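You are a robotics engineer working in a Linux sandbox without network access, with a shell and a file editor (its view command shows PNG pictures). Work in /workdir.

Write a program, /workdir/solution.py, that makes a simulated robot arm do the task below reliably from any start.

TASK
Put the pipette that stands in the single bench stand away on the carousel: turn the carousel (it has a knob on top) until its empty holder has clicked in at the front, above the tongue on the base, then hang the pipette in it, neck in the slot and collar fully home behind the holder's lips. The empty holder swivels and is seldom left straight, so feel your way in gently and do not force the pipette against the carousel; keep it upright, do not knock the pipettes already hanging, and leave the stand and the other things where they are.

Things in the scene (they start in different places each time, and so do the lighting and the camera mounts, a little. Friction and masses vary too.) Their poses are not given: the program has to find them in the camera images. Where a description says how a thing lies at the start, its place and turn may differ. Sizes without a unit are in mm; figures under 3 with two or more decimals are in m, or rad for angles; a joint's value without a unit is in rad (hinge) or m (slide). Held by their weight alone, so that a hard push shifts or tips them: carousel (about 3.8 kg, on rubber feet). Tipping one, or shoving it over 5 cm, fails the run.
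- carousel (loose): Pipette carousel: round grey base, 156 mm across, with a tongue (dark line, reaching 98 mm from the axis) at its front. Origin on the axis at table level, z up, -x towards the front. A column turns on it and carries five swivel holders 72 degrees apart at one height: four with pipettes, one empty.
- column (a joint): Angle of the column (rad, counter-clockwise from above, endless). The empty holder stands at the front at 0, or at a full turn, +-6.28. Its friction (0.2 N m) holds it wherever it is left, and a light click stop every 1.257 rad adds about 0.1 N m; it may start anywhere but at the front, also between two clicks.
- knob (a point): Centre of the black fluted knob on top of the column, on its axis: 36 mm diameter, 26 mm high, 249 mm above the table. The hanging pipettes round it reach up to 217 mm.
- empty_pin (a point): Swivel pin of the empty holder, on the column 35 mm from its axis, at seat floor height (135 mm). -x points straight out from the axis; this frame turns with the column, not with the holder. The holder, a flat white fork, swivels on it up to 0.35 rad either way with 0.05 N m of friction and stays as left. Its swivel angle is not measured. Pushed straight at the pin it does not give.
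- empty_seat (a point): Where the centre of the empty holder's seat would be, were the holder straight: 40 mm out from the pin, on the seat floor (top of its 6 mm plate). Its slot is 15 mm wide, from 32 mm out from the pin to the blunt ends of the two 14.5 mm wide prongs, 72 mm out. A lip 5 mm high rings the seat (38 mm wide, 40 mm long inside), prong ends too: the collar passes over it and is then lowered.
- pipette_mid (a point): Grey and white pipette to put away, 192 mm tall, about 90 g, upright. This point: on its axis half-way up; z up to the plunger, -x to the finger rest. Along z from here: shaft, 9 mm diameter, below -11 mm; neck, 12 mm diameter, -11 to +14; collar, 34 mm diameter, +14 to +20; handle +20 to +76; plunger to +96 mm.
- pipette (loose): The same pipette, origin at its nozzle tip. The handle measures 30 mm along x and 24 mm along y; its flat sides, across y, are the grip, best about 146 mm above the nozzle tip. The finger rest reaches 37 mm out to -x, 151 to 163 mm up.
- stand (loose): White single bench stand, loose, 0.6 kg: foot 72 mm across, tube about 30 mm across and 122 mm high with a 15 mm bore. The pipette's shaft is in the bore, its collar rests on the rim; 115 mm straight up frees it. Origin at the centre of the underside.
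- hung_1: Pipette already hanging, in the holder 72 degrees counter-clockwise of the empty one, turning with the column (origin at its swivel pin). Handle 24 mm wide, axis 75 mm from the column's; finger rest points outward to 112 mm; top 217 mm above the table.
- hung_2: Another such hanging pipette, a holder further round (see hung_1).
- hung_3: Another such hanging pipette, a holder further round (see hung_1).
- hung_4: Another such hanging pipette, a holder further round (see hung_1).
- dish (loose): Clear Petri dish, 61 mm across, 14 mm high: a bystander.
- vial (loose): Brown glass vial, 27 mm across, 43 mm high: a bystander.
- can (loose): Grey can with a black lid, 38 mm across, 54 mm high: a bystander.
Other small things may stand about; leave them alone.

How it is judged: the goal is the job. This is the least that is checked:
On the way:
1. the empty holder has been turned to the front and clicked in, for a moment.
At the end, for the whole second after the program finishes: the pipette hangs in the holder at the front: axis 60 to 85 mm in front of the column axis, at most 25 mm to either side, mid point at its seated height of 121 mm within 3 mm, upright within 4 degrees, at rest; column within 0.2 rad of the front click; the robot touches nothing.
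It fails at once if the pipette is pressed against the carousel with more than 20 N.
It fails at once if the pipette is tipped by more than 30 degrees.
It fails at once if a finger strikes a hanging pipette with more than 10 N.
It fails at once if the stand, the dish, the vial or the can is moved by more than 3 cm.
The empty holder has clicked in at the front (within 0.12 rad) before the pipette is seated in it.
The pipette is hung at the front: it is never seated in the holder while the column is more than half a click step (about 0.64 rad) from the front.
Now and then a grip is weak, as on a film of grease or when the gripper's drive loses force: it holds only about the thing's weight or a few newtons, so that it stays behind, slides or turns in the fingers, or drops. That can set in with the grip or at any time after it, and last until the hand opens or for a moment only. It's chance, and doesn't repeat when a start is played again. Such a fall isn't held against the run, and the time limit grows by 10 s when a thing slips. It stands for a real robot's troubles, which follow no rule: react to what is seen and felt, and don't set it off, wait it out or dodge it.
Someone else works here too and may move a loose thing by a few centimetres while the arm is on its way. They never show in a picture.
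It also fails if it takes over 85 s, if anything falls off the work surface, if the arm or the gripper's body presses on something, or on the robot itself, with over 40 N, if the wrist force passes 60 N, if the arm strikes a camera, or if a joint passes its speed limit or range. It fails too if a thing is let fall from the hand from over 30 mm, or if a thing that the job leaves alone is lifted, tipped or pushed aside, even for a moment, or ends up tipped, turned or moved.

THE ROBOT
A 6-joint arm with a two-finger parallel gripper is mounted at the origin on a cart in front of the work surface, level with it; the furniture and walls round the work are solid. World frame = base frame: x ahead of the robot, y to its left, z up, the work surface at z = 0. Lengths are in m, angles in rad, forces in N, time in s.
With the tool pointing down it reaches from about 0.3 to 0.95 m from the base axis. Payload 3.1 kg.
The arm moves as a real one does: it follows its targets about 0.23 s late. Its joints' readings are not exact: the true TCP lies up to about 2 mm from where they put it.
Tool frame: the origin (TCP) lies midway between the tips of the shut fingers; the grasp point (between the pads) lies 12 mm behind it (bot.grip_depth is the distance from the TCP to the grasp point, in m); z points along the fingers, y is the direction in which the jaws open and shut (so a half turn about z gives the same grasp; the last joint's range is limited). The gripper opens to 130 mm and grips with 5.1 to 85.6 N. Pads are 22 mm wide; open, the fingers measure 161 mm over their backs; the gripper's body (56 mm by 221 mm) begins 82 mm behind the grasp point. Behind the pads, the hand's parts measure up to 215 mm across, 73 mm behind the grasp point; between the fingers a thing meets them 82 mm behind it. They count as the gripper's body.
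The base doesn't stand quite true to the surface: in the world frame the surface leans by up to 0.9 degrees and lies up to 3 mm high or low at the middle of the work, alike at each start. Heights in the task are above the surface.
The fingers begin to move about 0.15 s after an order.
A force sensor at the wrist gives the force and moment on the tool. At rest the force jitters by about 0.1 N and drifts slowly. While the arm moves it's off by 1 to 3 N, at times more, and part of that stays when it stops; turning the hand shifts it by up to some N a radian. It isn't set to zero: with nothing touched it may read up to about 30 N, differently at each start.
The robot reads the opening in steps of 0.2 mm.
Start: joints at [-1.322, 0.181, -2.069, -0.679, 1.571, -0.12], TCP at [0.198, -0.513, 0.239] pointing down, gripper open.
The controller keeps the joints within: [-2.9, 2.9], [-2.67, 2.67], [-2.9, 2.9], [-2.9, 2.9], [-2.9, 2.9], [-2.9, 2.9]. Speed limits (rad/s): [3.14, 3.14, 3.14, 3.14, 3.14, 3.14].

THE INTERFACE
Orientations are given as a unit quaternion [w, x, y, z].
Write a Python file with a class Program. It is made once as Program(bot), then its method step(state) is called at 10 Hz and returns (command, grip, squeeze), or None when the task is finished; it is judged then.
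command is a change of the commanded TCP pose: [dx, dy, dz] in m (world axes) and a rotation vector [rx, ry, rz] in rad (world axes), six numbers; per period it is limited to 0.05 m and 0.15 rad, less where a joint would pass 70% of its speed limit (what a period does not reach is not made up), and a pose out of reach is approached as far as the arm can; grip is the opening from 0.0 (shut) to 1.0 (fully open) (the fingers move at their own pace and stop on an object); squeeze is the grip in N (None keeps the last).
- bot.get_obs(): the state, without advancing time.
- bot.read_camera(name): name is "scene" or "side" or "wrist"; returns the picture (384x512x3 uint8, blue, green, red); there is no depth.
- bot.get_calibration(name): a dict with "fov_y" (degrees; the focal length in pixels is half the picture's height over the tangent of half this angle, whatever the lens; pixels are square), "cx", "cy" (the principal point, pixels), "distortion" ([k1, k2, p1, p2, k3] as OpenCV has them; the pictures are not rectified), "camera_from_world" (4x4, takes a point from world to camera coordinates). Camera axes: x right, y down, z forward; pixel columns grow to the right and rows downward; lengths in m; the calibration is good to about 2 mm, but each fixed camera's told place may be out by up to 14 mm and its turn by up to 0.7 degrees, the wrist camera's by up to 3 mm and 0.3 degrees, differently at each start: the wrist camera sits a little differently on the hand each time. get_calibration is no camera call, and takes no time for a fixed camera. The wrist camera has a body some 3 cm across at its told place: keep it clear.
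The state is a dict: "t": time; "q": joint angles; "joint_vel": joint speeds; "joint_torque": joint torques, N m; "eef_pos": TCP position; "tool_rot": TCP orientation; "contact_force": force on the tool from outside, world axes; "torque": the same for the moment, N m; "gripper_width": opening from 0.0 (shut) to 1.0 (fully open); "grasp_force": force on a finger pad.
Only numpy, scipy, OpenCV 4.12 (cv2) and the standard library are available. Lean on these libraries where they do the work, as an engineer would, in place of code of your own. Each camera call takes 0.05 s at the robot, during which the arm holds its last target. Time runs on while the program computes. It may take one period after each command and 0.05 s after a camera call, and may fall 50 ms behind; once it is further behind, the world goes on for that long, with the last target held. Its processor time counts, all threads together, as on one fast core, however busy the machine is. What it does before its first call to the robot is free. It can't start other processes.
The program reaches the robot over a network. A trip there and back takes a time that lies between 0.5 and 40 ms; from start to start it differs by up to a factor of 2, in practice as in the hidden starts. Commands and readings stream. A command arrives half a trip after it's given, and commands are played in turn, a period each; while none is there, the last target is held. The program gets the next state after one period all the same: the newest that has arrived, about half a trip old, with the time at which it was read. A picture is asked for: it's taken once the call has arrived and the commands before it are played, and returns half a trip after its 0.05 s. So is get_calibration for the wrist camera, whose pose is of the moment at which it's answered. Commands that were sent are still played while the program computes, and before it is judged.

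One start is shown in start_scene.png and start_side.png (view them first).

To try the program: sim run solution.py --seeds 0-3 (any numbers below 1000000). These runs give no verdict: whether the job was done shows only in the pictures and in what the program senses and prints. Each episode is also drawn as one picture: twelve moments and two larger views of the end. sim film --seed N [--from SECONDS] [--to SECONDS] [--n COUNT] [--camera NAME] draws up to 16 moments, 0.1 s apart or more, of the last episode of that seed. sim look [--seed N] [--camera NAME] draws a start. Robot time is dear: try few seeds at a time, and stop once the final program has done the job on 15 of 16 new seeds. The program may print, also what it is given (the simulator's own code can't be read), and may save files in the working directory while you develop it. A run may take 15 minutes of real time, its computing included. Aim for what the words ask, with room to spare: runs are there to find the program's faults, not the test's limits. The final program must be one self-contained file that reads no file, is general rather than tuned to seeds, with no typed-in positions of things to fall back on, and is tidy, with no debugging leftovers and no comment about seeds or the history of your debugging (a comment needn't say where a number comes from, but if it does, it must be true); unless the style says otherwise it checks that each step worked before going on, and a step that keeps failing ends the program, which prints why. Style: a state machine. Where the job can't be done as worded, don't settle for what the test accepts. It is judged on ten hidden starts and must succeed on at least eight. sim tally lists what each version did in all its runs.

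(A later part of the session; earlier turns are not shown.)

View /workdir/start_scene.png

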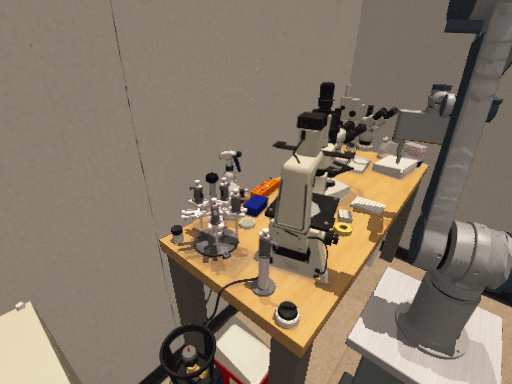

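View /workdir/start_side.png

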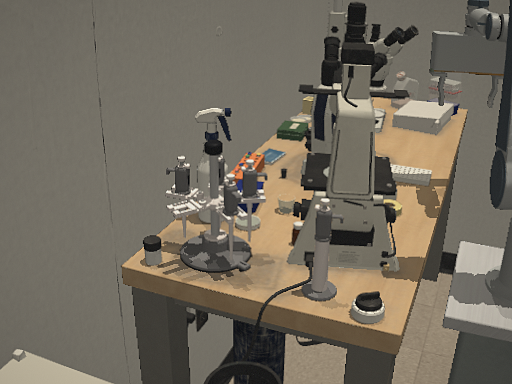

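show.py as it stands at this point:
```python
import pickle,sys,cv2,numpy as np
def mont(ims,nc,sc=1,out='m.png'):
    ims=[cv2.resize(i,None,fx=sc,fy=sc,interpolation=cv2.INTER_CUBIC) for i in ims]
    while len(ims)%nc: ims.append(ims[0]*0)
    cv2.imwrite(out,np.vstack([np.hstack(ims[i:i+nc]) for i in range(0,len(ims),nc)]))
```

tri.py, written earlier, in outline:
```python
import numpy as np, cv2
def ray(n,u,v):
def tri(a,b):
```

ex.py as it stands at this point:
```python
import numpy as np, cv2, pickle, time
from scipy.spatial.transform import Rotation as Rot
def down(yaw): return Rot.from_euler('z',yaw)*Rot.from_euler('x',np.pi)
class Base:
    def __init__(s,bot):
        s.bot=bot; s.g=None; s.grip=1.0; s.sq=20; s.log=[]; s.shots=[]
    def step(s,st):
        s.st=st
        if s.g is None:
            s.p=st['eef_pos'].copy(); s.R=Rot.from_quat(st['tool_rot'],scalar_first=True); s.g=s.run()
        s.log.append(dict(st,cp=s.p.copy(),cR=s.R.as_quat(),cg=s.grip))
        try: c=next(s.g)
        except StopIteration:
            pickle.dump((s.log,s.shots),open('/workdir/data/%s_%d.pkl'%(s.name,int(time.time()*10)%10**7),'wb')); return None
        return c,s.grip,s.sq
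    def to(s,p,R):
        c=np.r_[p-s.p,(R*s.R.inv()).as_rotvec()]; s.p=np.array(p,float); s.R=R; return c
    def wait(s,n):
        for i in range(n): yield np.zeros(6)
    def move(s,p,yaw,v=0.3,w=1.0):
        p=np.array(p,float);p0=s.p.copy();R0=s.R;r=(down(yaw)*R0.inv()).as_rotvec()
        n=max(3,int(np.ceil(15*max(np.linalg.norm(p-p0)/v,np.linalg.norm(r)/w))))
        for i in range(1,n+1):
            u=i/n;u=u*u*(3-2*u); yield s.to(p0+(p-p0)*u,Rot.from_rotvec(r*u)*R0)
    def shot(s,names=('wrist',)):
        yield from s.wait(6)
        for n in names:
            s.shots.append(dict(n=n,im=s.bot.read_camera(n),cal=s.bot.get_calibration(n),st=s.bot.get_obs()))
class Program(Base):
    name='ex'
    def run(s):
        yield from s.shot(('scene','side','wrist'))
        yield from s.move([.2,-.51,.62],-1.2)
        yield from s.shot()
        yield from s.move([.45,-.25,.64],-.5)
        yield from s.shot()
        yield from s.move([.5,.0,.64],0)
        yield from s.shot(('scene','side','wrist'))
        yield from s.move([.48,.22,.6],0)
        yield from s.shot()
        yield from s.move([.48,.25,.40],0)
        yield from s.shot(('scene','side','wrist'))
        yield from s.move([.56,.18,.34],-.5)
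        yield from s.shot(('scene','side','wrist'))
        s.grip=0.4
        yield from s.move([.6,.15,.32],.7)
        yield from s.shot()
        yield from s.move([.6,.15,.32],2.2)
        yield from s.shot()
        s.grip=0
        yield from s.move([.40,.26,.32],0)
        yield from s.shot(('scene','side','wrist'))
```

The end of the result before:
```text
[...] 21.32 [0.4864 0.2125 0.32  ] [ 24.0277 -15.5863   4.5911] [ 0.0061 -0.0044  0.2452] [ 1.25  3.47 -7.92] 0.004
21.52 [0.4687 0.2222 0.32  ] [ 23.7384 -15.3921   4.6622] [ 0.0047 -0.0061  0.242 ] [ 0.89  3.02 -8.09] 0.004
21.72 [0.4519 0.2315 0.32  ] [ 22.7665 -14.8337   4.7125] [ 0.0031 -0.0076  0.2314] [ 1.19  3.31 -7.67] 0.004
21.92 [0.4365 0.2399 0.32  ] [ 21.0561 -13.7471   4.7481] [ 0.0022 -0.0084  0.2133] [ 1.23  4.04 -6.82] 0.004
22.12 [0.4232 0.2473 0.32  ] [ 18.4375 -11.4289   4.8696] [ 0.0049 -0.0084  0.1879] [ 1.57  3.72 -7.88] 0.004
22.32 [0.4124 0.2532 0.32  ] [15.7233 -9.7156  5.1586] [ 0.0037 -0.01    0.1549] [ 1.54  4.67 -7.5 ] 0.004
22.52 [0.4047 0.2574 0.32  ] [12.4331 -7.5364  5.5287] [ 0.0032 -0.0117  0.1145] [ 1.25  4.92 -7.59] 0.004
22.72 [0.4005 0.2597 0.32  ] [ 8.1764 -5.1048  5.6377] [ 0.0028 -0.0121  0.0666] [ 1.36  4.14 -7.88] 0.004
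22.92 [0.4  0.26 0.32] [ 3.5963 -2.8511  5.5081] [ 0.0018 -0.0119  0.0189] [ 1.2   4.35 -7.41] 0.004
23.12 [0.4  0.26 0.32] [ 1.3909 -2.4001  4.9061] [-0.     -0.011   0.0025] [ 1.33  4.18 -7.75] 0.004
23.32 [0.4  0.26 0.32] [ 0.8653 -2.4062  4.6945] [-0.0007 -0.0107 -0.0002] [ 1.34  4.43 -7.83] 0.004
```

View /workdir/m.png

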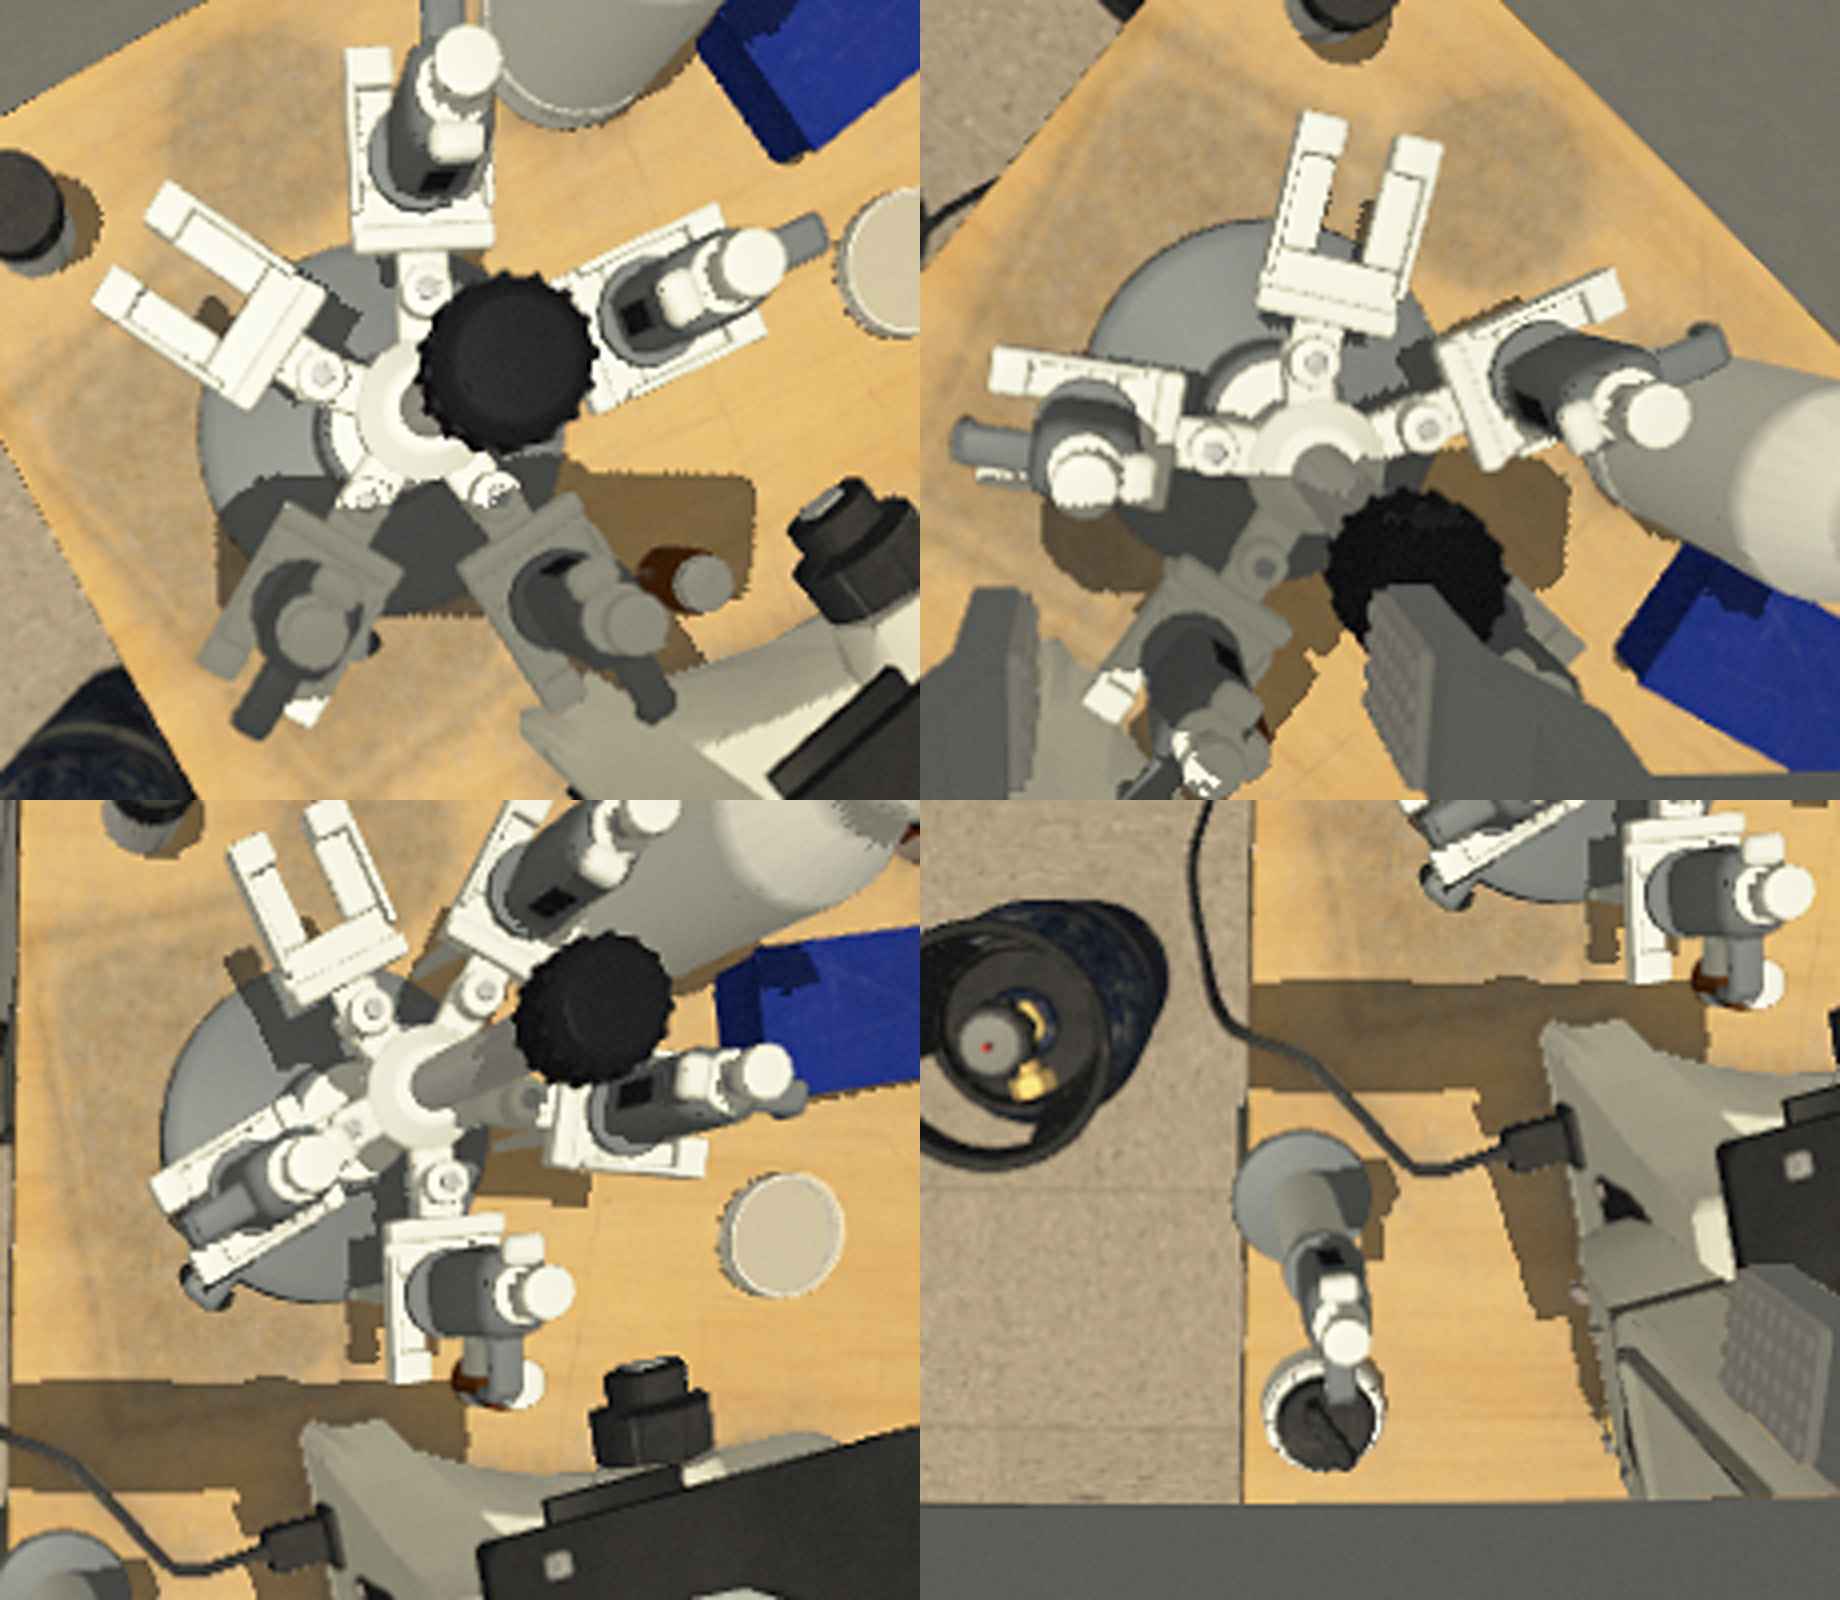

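```bash
cd /workdir; python3 -c "
from show import *
import glob
log,sh=pickle.load(open(glob.glob('data/ex_*')[0],'rb'))
w=[s['im'] for s in sh if s['n']=='wrist']
mont([w[3][80:280,140:440],w[4][80:280,212:512],w[5][80:280,212:512],w[9][80:280,212:512]],2,3)
w=[s['im'] for s in sh if s['n']!='wrist']
mont([w[6][0:200,120:420],w[8][0:200,120:420],w[7][0:200,150:450],w[9][0:200,212:512]],2,3,'m2.png')
"
```

View /workdir/m.png

View /workdir/m2.png

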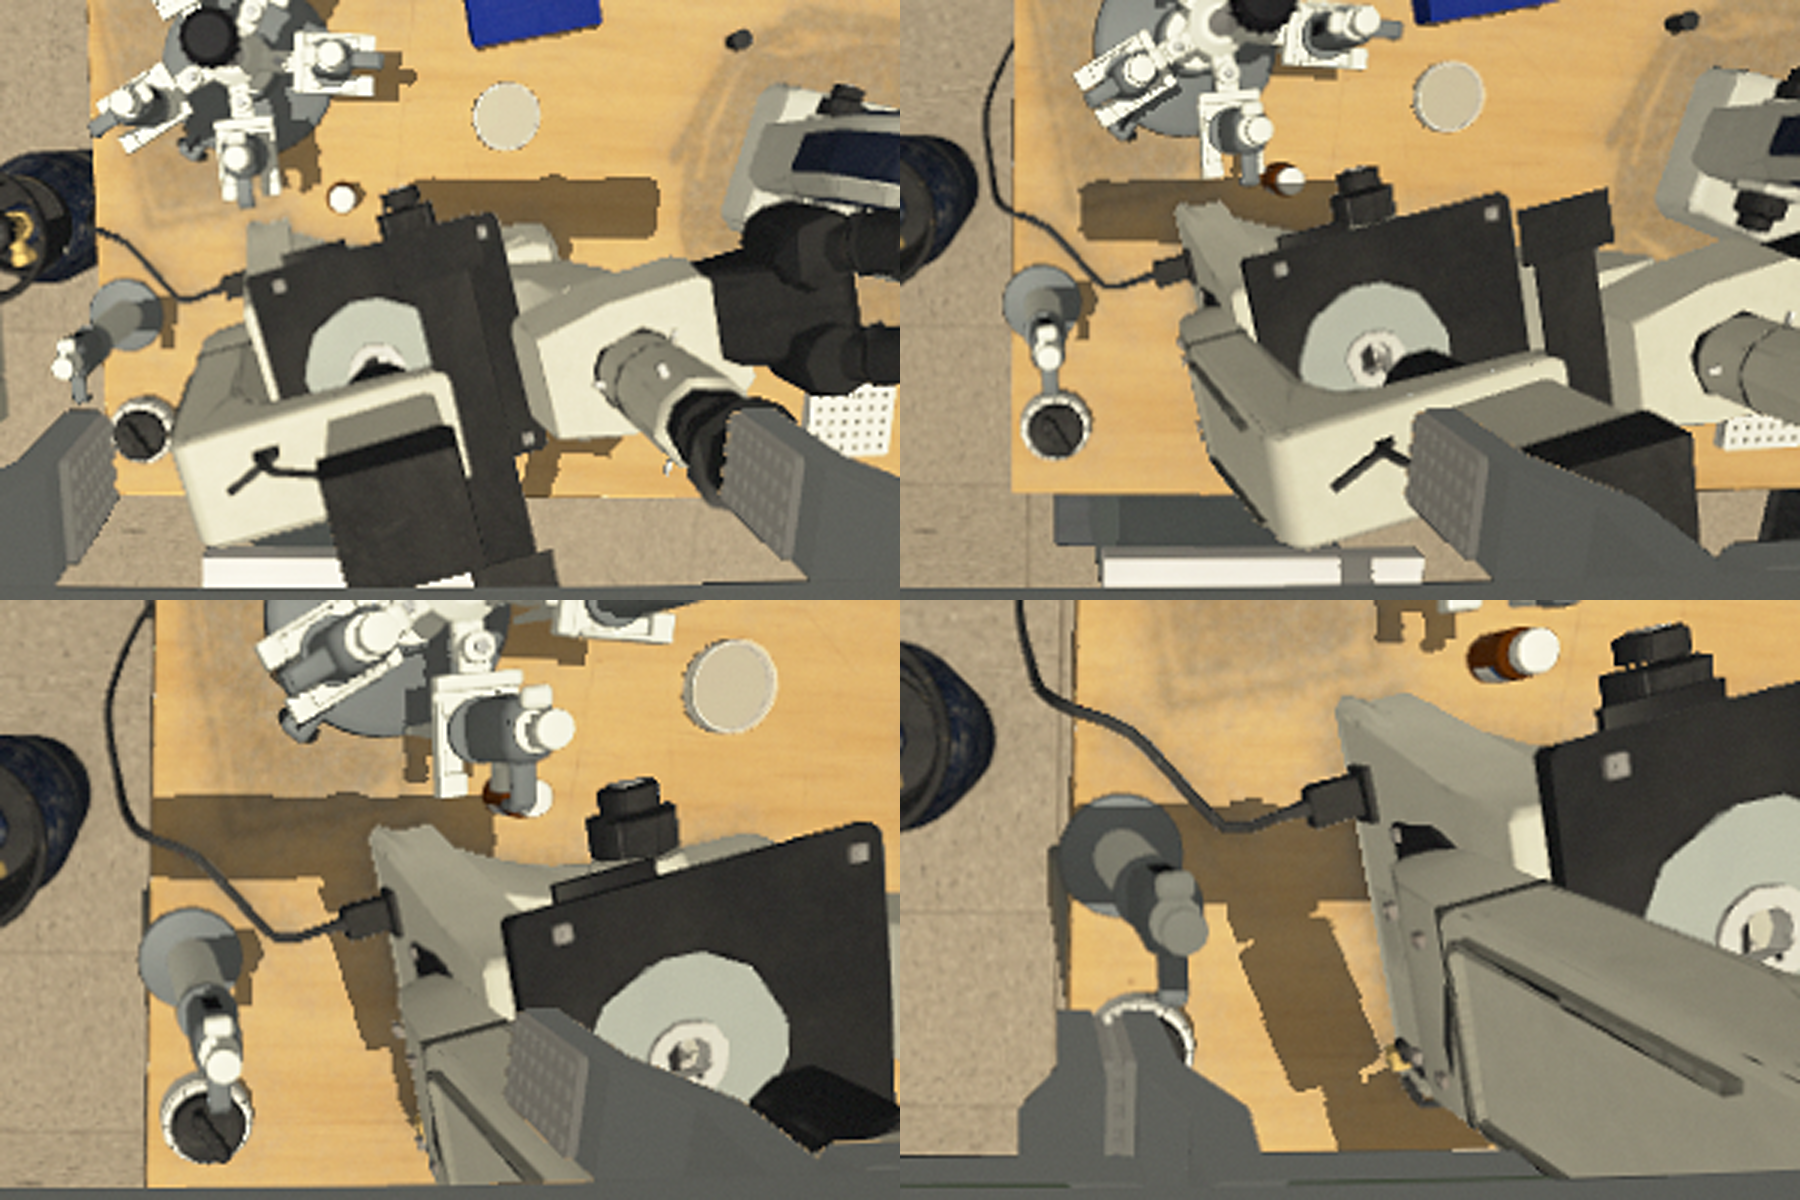

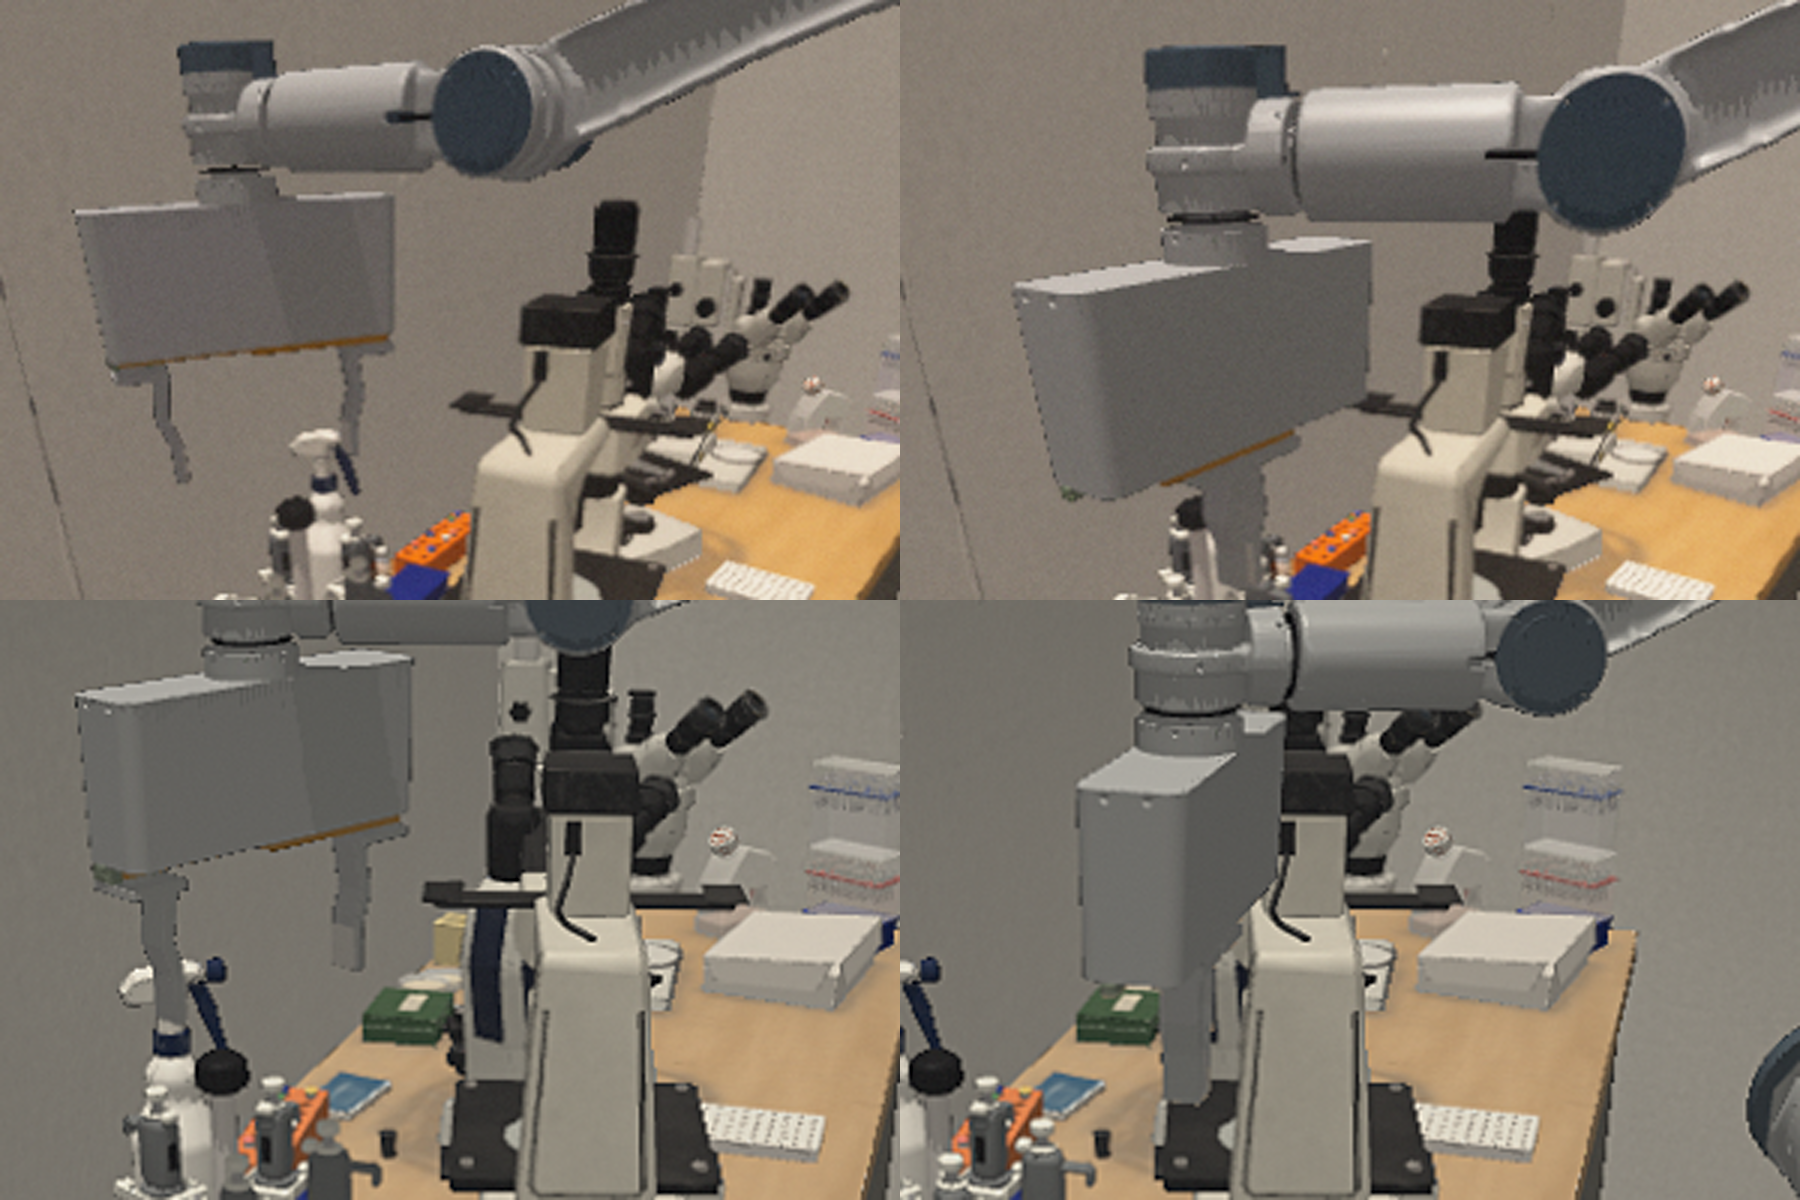

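```bash
cd /workdir; cat > tri.py <<'E'
from show import *
import glob
np.set_printoptions(precision=4,suppress=True,linewidth=160)
def Kof(c):
    f=192/np.tan(np.radians(c['fov_y']/2));return np.array([[f,0,c['cx']],[0,f,c['cy']],[0,0,1]])
def ray(s,u,v):
    c=s['cal'];p=cv2.undistortPoints(np.array([[[u,v]]],float),Kof(c),np.array(c['distortion']))[0,0]
    Ti=np.linalg.inv(c['camera_from_world']);d=Ti[:3,:3]@np.r_[p,1];return Ti[:3,3],d/np.linalg.norm(d)
def tri(rs):
    A=sum(np.eye(3)-np.outer(d,d) for o,d in rs);B=sum((np.eye(3)-np.outer(d,d))@o for o,d in rs)
    return np.linalg.solve(A,B)
if __name__=='__main__':
    log,sh=pickle.load(open(glob.glob('data/ex_*')[0],'rb'))
    w=[s for s in sh if s['n']=='wrist']
    O={3:(140,80,0,0),4:(212,80,900,0),5:(212,80,0,600),9:(212,80,900,600)}
    def r(i,u,v): o=O[i];return ray(w[i],o[0]+(u-o[2]+.5)/3-.5,o[1]+(v-o[3]+.5)/3-.5)
    for n,p in dict(sh1=[(3,178,425),(4,1272,440)],sh2=[(3,205,543),(4,1295,545)],lamp=[(3,453,428),(4,1692,432)],lamp2=[(3,320,477),(4,1530,470)],colbase=[(4,1183,320),(5,425,1048),(9,1440,915)],screw=[(3,279,287),(4,1280,269),(5,562,934),(9,1616,766)],plunger=[(3,63,365),(4,1047,355),(5,224,1066),(9,1182,930)],foot=[(3,127,314),(4,1041,303),(5,191,957),(9,1121,855)],timer=[(3,142,430),(4,1056,425),(5,207,1122)],vial=[(3,342,197),(9,1535,650)],hung=[(3,240,158),(4,1256,130),(5,552,730)],knob=[(3,210,36)]).items():
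        if len(p)>1: print(n,tri([r(*a) for a in p]))
    o,d=r(3,210,36);print(o+d*(.255-o[2])/d[2])
    o,d=r(4,1520,212);print('bar',o+d*(.33-o[2])/d[2])
E
python3 tri.py
```

```text
sh1 [0.4001 0.1083 0.3525]
sh2 [0.3379 0.0941 0.3597]
lamp [ 0.4369 -0.0334  0.4595]
lamp2 [0.4127 0.025  0.4461]
colbase [0.4161 0.1341 0.218 ]
screw [0.4579 0.0624 0.1908]
plunger [0.4013 0.2208 0.2056]
foot [0.4006 0.2225 0.0046]
timer [0.291  0.2102 0.0236]
vial [0.513  0.0168 0.0483]
hung [0.5506 0.0867 0.2094]
[0.6274 0.0976 0.255 ]
bar [ 0.5092 -0.0234  0.33  ]
```

```bash
cd /workdir; cat > t2.py <<'E'
from tri import *
log,sh=pickle.load(open(glob.glob('data/ex_*')[0],'rb'))
f=[s for s in sh if s['n']!='wrist']
def proj(s,P):
    c=s['cal'];T=c['camera_from_world'];P=np.array(P,float).reshape(-1,3)@T[:3,:3].T+T[:3,3]
    return cv2.projectPoints(P,np.zeros(3),np.zeros(3),Kof(c),np.array(c['distortion']))[0][:,0]
out=[]
for i,(x0,y0) in zip((6,8,7,9),((120,0),(120,0),(150,0),(212,0))):
    s=f[i];im=cv2.resize(s['im'][y0:y0+200,x0:x0+300],None,fx=3,fy=3,interpolation=cv2.INTER_CUBIC)
    p=s['st']['eef_pos'];q1=s['st']['q'][0];e=np.array([np.cos(q1),np.sin(q1),0]);l=np.array([-e[1],e[0],0])
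    def dot(P,col):
        u=(proj(s,P)[0]-(x0,y0)+.5)*3;cv2.circle(im,tuple(u.astype(int).tolist()),3,col,-1)
    for h in (0,.1,.2,.25,.3,.35): dot(p+[0,0,h],(0,0,255))
    for h in (.25,.3,.35):
      for d in (.05,0,-.066,-.11): dot(p+[0,0,h]-.19*e+d*l,(0,255,0) if h==.3 else (0,255,255))
    for P in [(0.4001,0.1083,0.3525),(0.3379,0.0941,0.3597),(0.4369,-0.0334,0.4595),(0.4127,0.025,0.4461),(0.4161,0.1341,0.218),(0.6274,0.0976,0.255)]: dot(P,(255,0,255))
    out.append(im)
mont(out,2)
E
python3 t2.py
```

View /workdir/m.png

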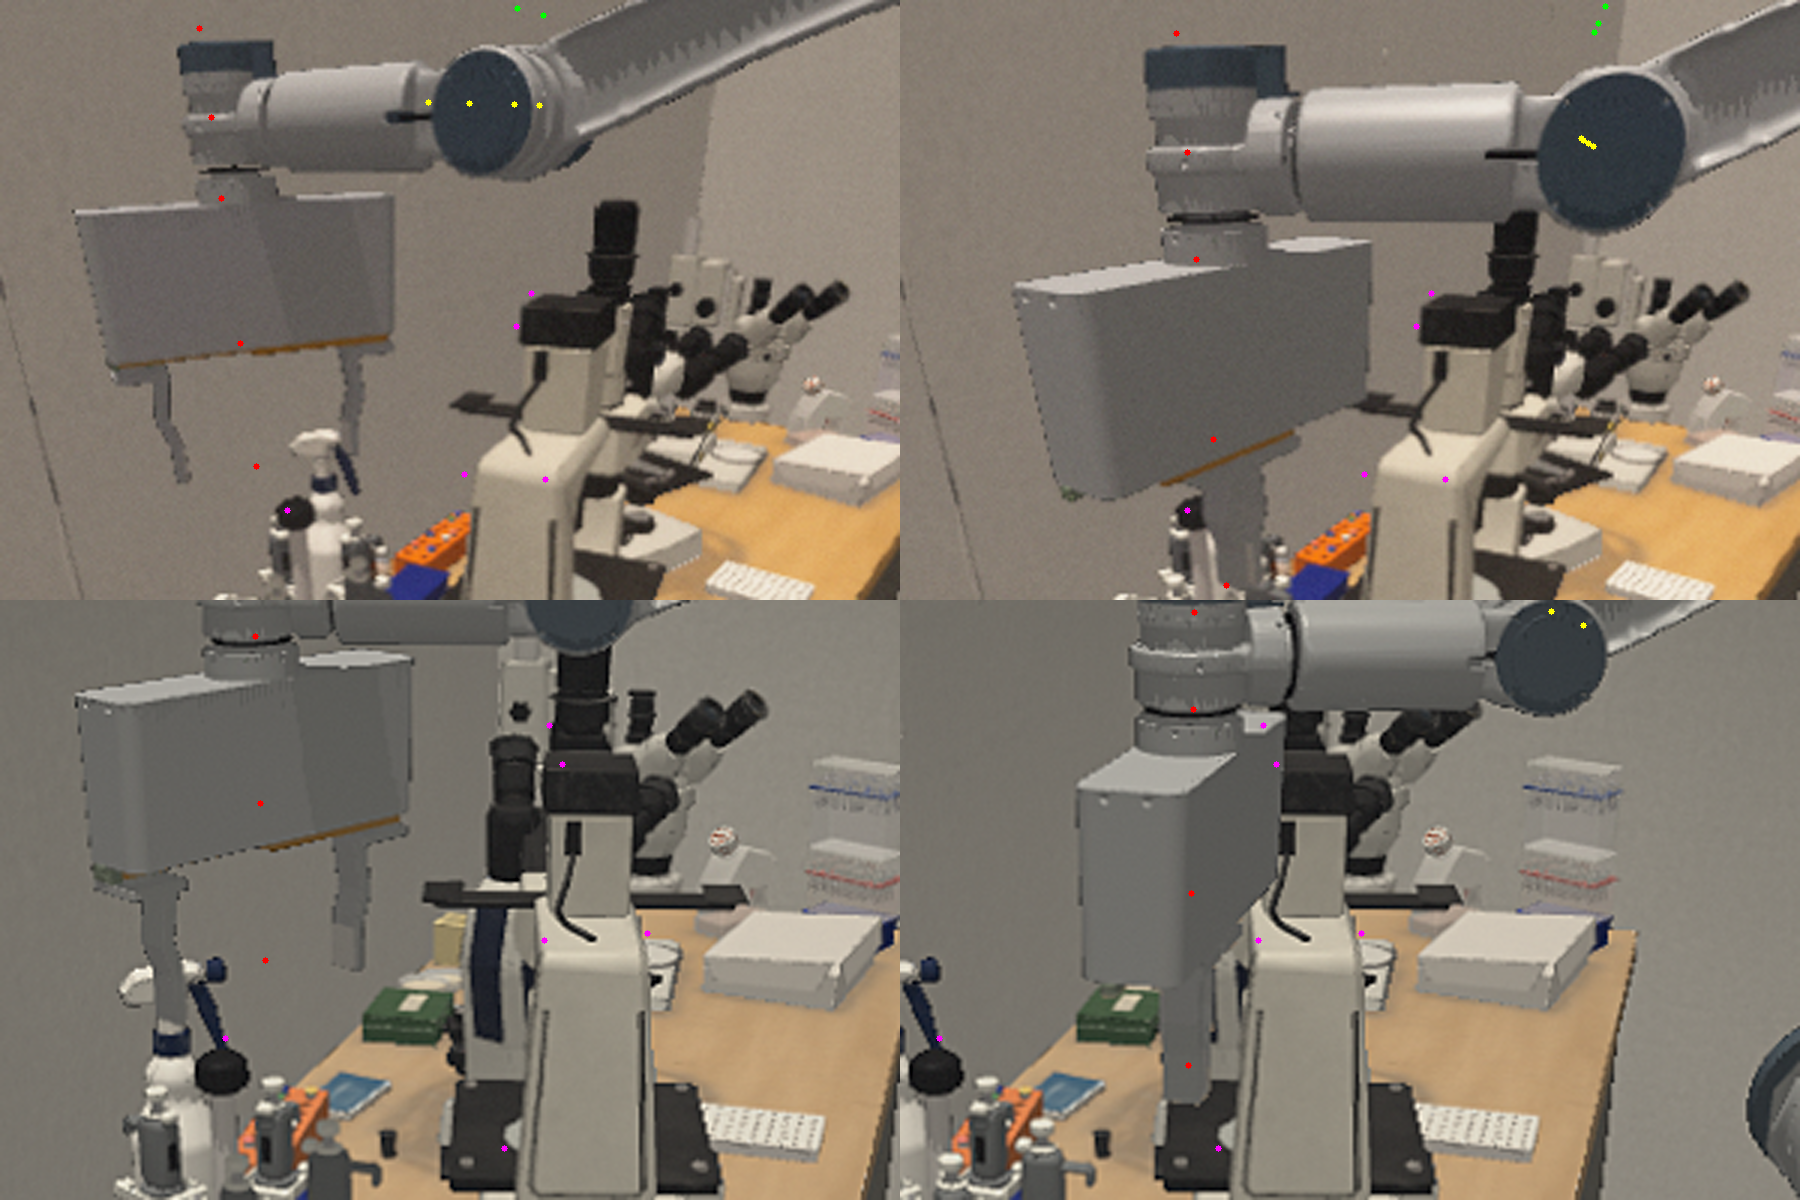

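```bash
cd /workdir; python3 - <<'E'
src=open('ex.py').read().split('class Program')[0]
src=src.replace("def down(yaw): return Rot.from_euler('z',yaw)*Rot.from_euler('x',np.pi)",
"def down(yaw):\n    yaw,t=yaw if isinstance(yaw,tuple) else (yaw,0)\n    return Rot.from_euler('z',yaw)*Rot.from_euler('y',t)*Rot.from_euler('x',np.pi)")
src=src.replace("    def shot(","""    def sync(s):
        yield from s.wait(7)
        s.p=s.st['eef_pos'].copy(); s.R=Rot.from_quat(s.st['tool_rot'],scalar_first=True)
    def shot(""")
open('base.txt','w').write(src)
open('ex2.py','w').write(src+'''
class Program(Base):
    name='geo'
    def run(s):
        yield from s.move([.2,-.51,.6],-1.2,v=.5)
        yield from s.sync()
        yield from s.move([.38,-.22,.6],-.5,v=.5)
        yield from s.move([.36,-.05,.58],0,v=.5)
        yield from s.shot()
        yield from s.move([.36,.10,.55],0)
        yield from s.shot()
        yield from s.move([.45,.12,.55],(1.0,0))
        yield from s.shot()
        yield from s.move([.40,.22,.45],(1.57,.4))
        yield from s.shot()
        yield from s.move([.40,.3,.33],(1.57,.7))
        yield from s.shot()
        yield from s.move([.52,.2,.36],(1.0,.5))
        yield from s.shot()
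        yield from s.move([.40,.35,.3],(1.0,0))
        yield from s.move([.33,.42,.13],(1.0,0))
        yield from s.shot(('scene','side','wrist'))
        yield from s.move([.22,.48,.1],(1.0,0))
        yield from s.shot(('scene','side','wrist'))
''')
E
sim run ex2.py --seeds 1;python3 -c "
from show import *
import glob
log,sh=pickle.load(open(glob.glob('data/geo_*')[0],'rb'))
mont([s['im'][:280] for s in sh if s['n']=='wrist'][:6],2,2)
mont([s['im'] for s in sh if s['n']!='wrist'],2,2,'m2.png')
"
```

View /workdir/m.png

View /workdir/m2.png

```text
seed 1: ran (19.06 s)
  peaks (forces smoothed over 0.04 s; joint_speed as a share of its limit): {'wrist_N': 2.48, 'joint_speed': 0.43}
seed 1 drawn, picture: /workdir/pics/film_3_1.png
1 run
```

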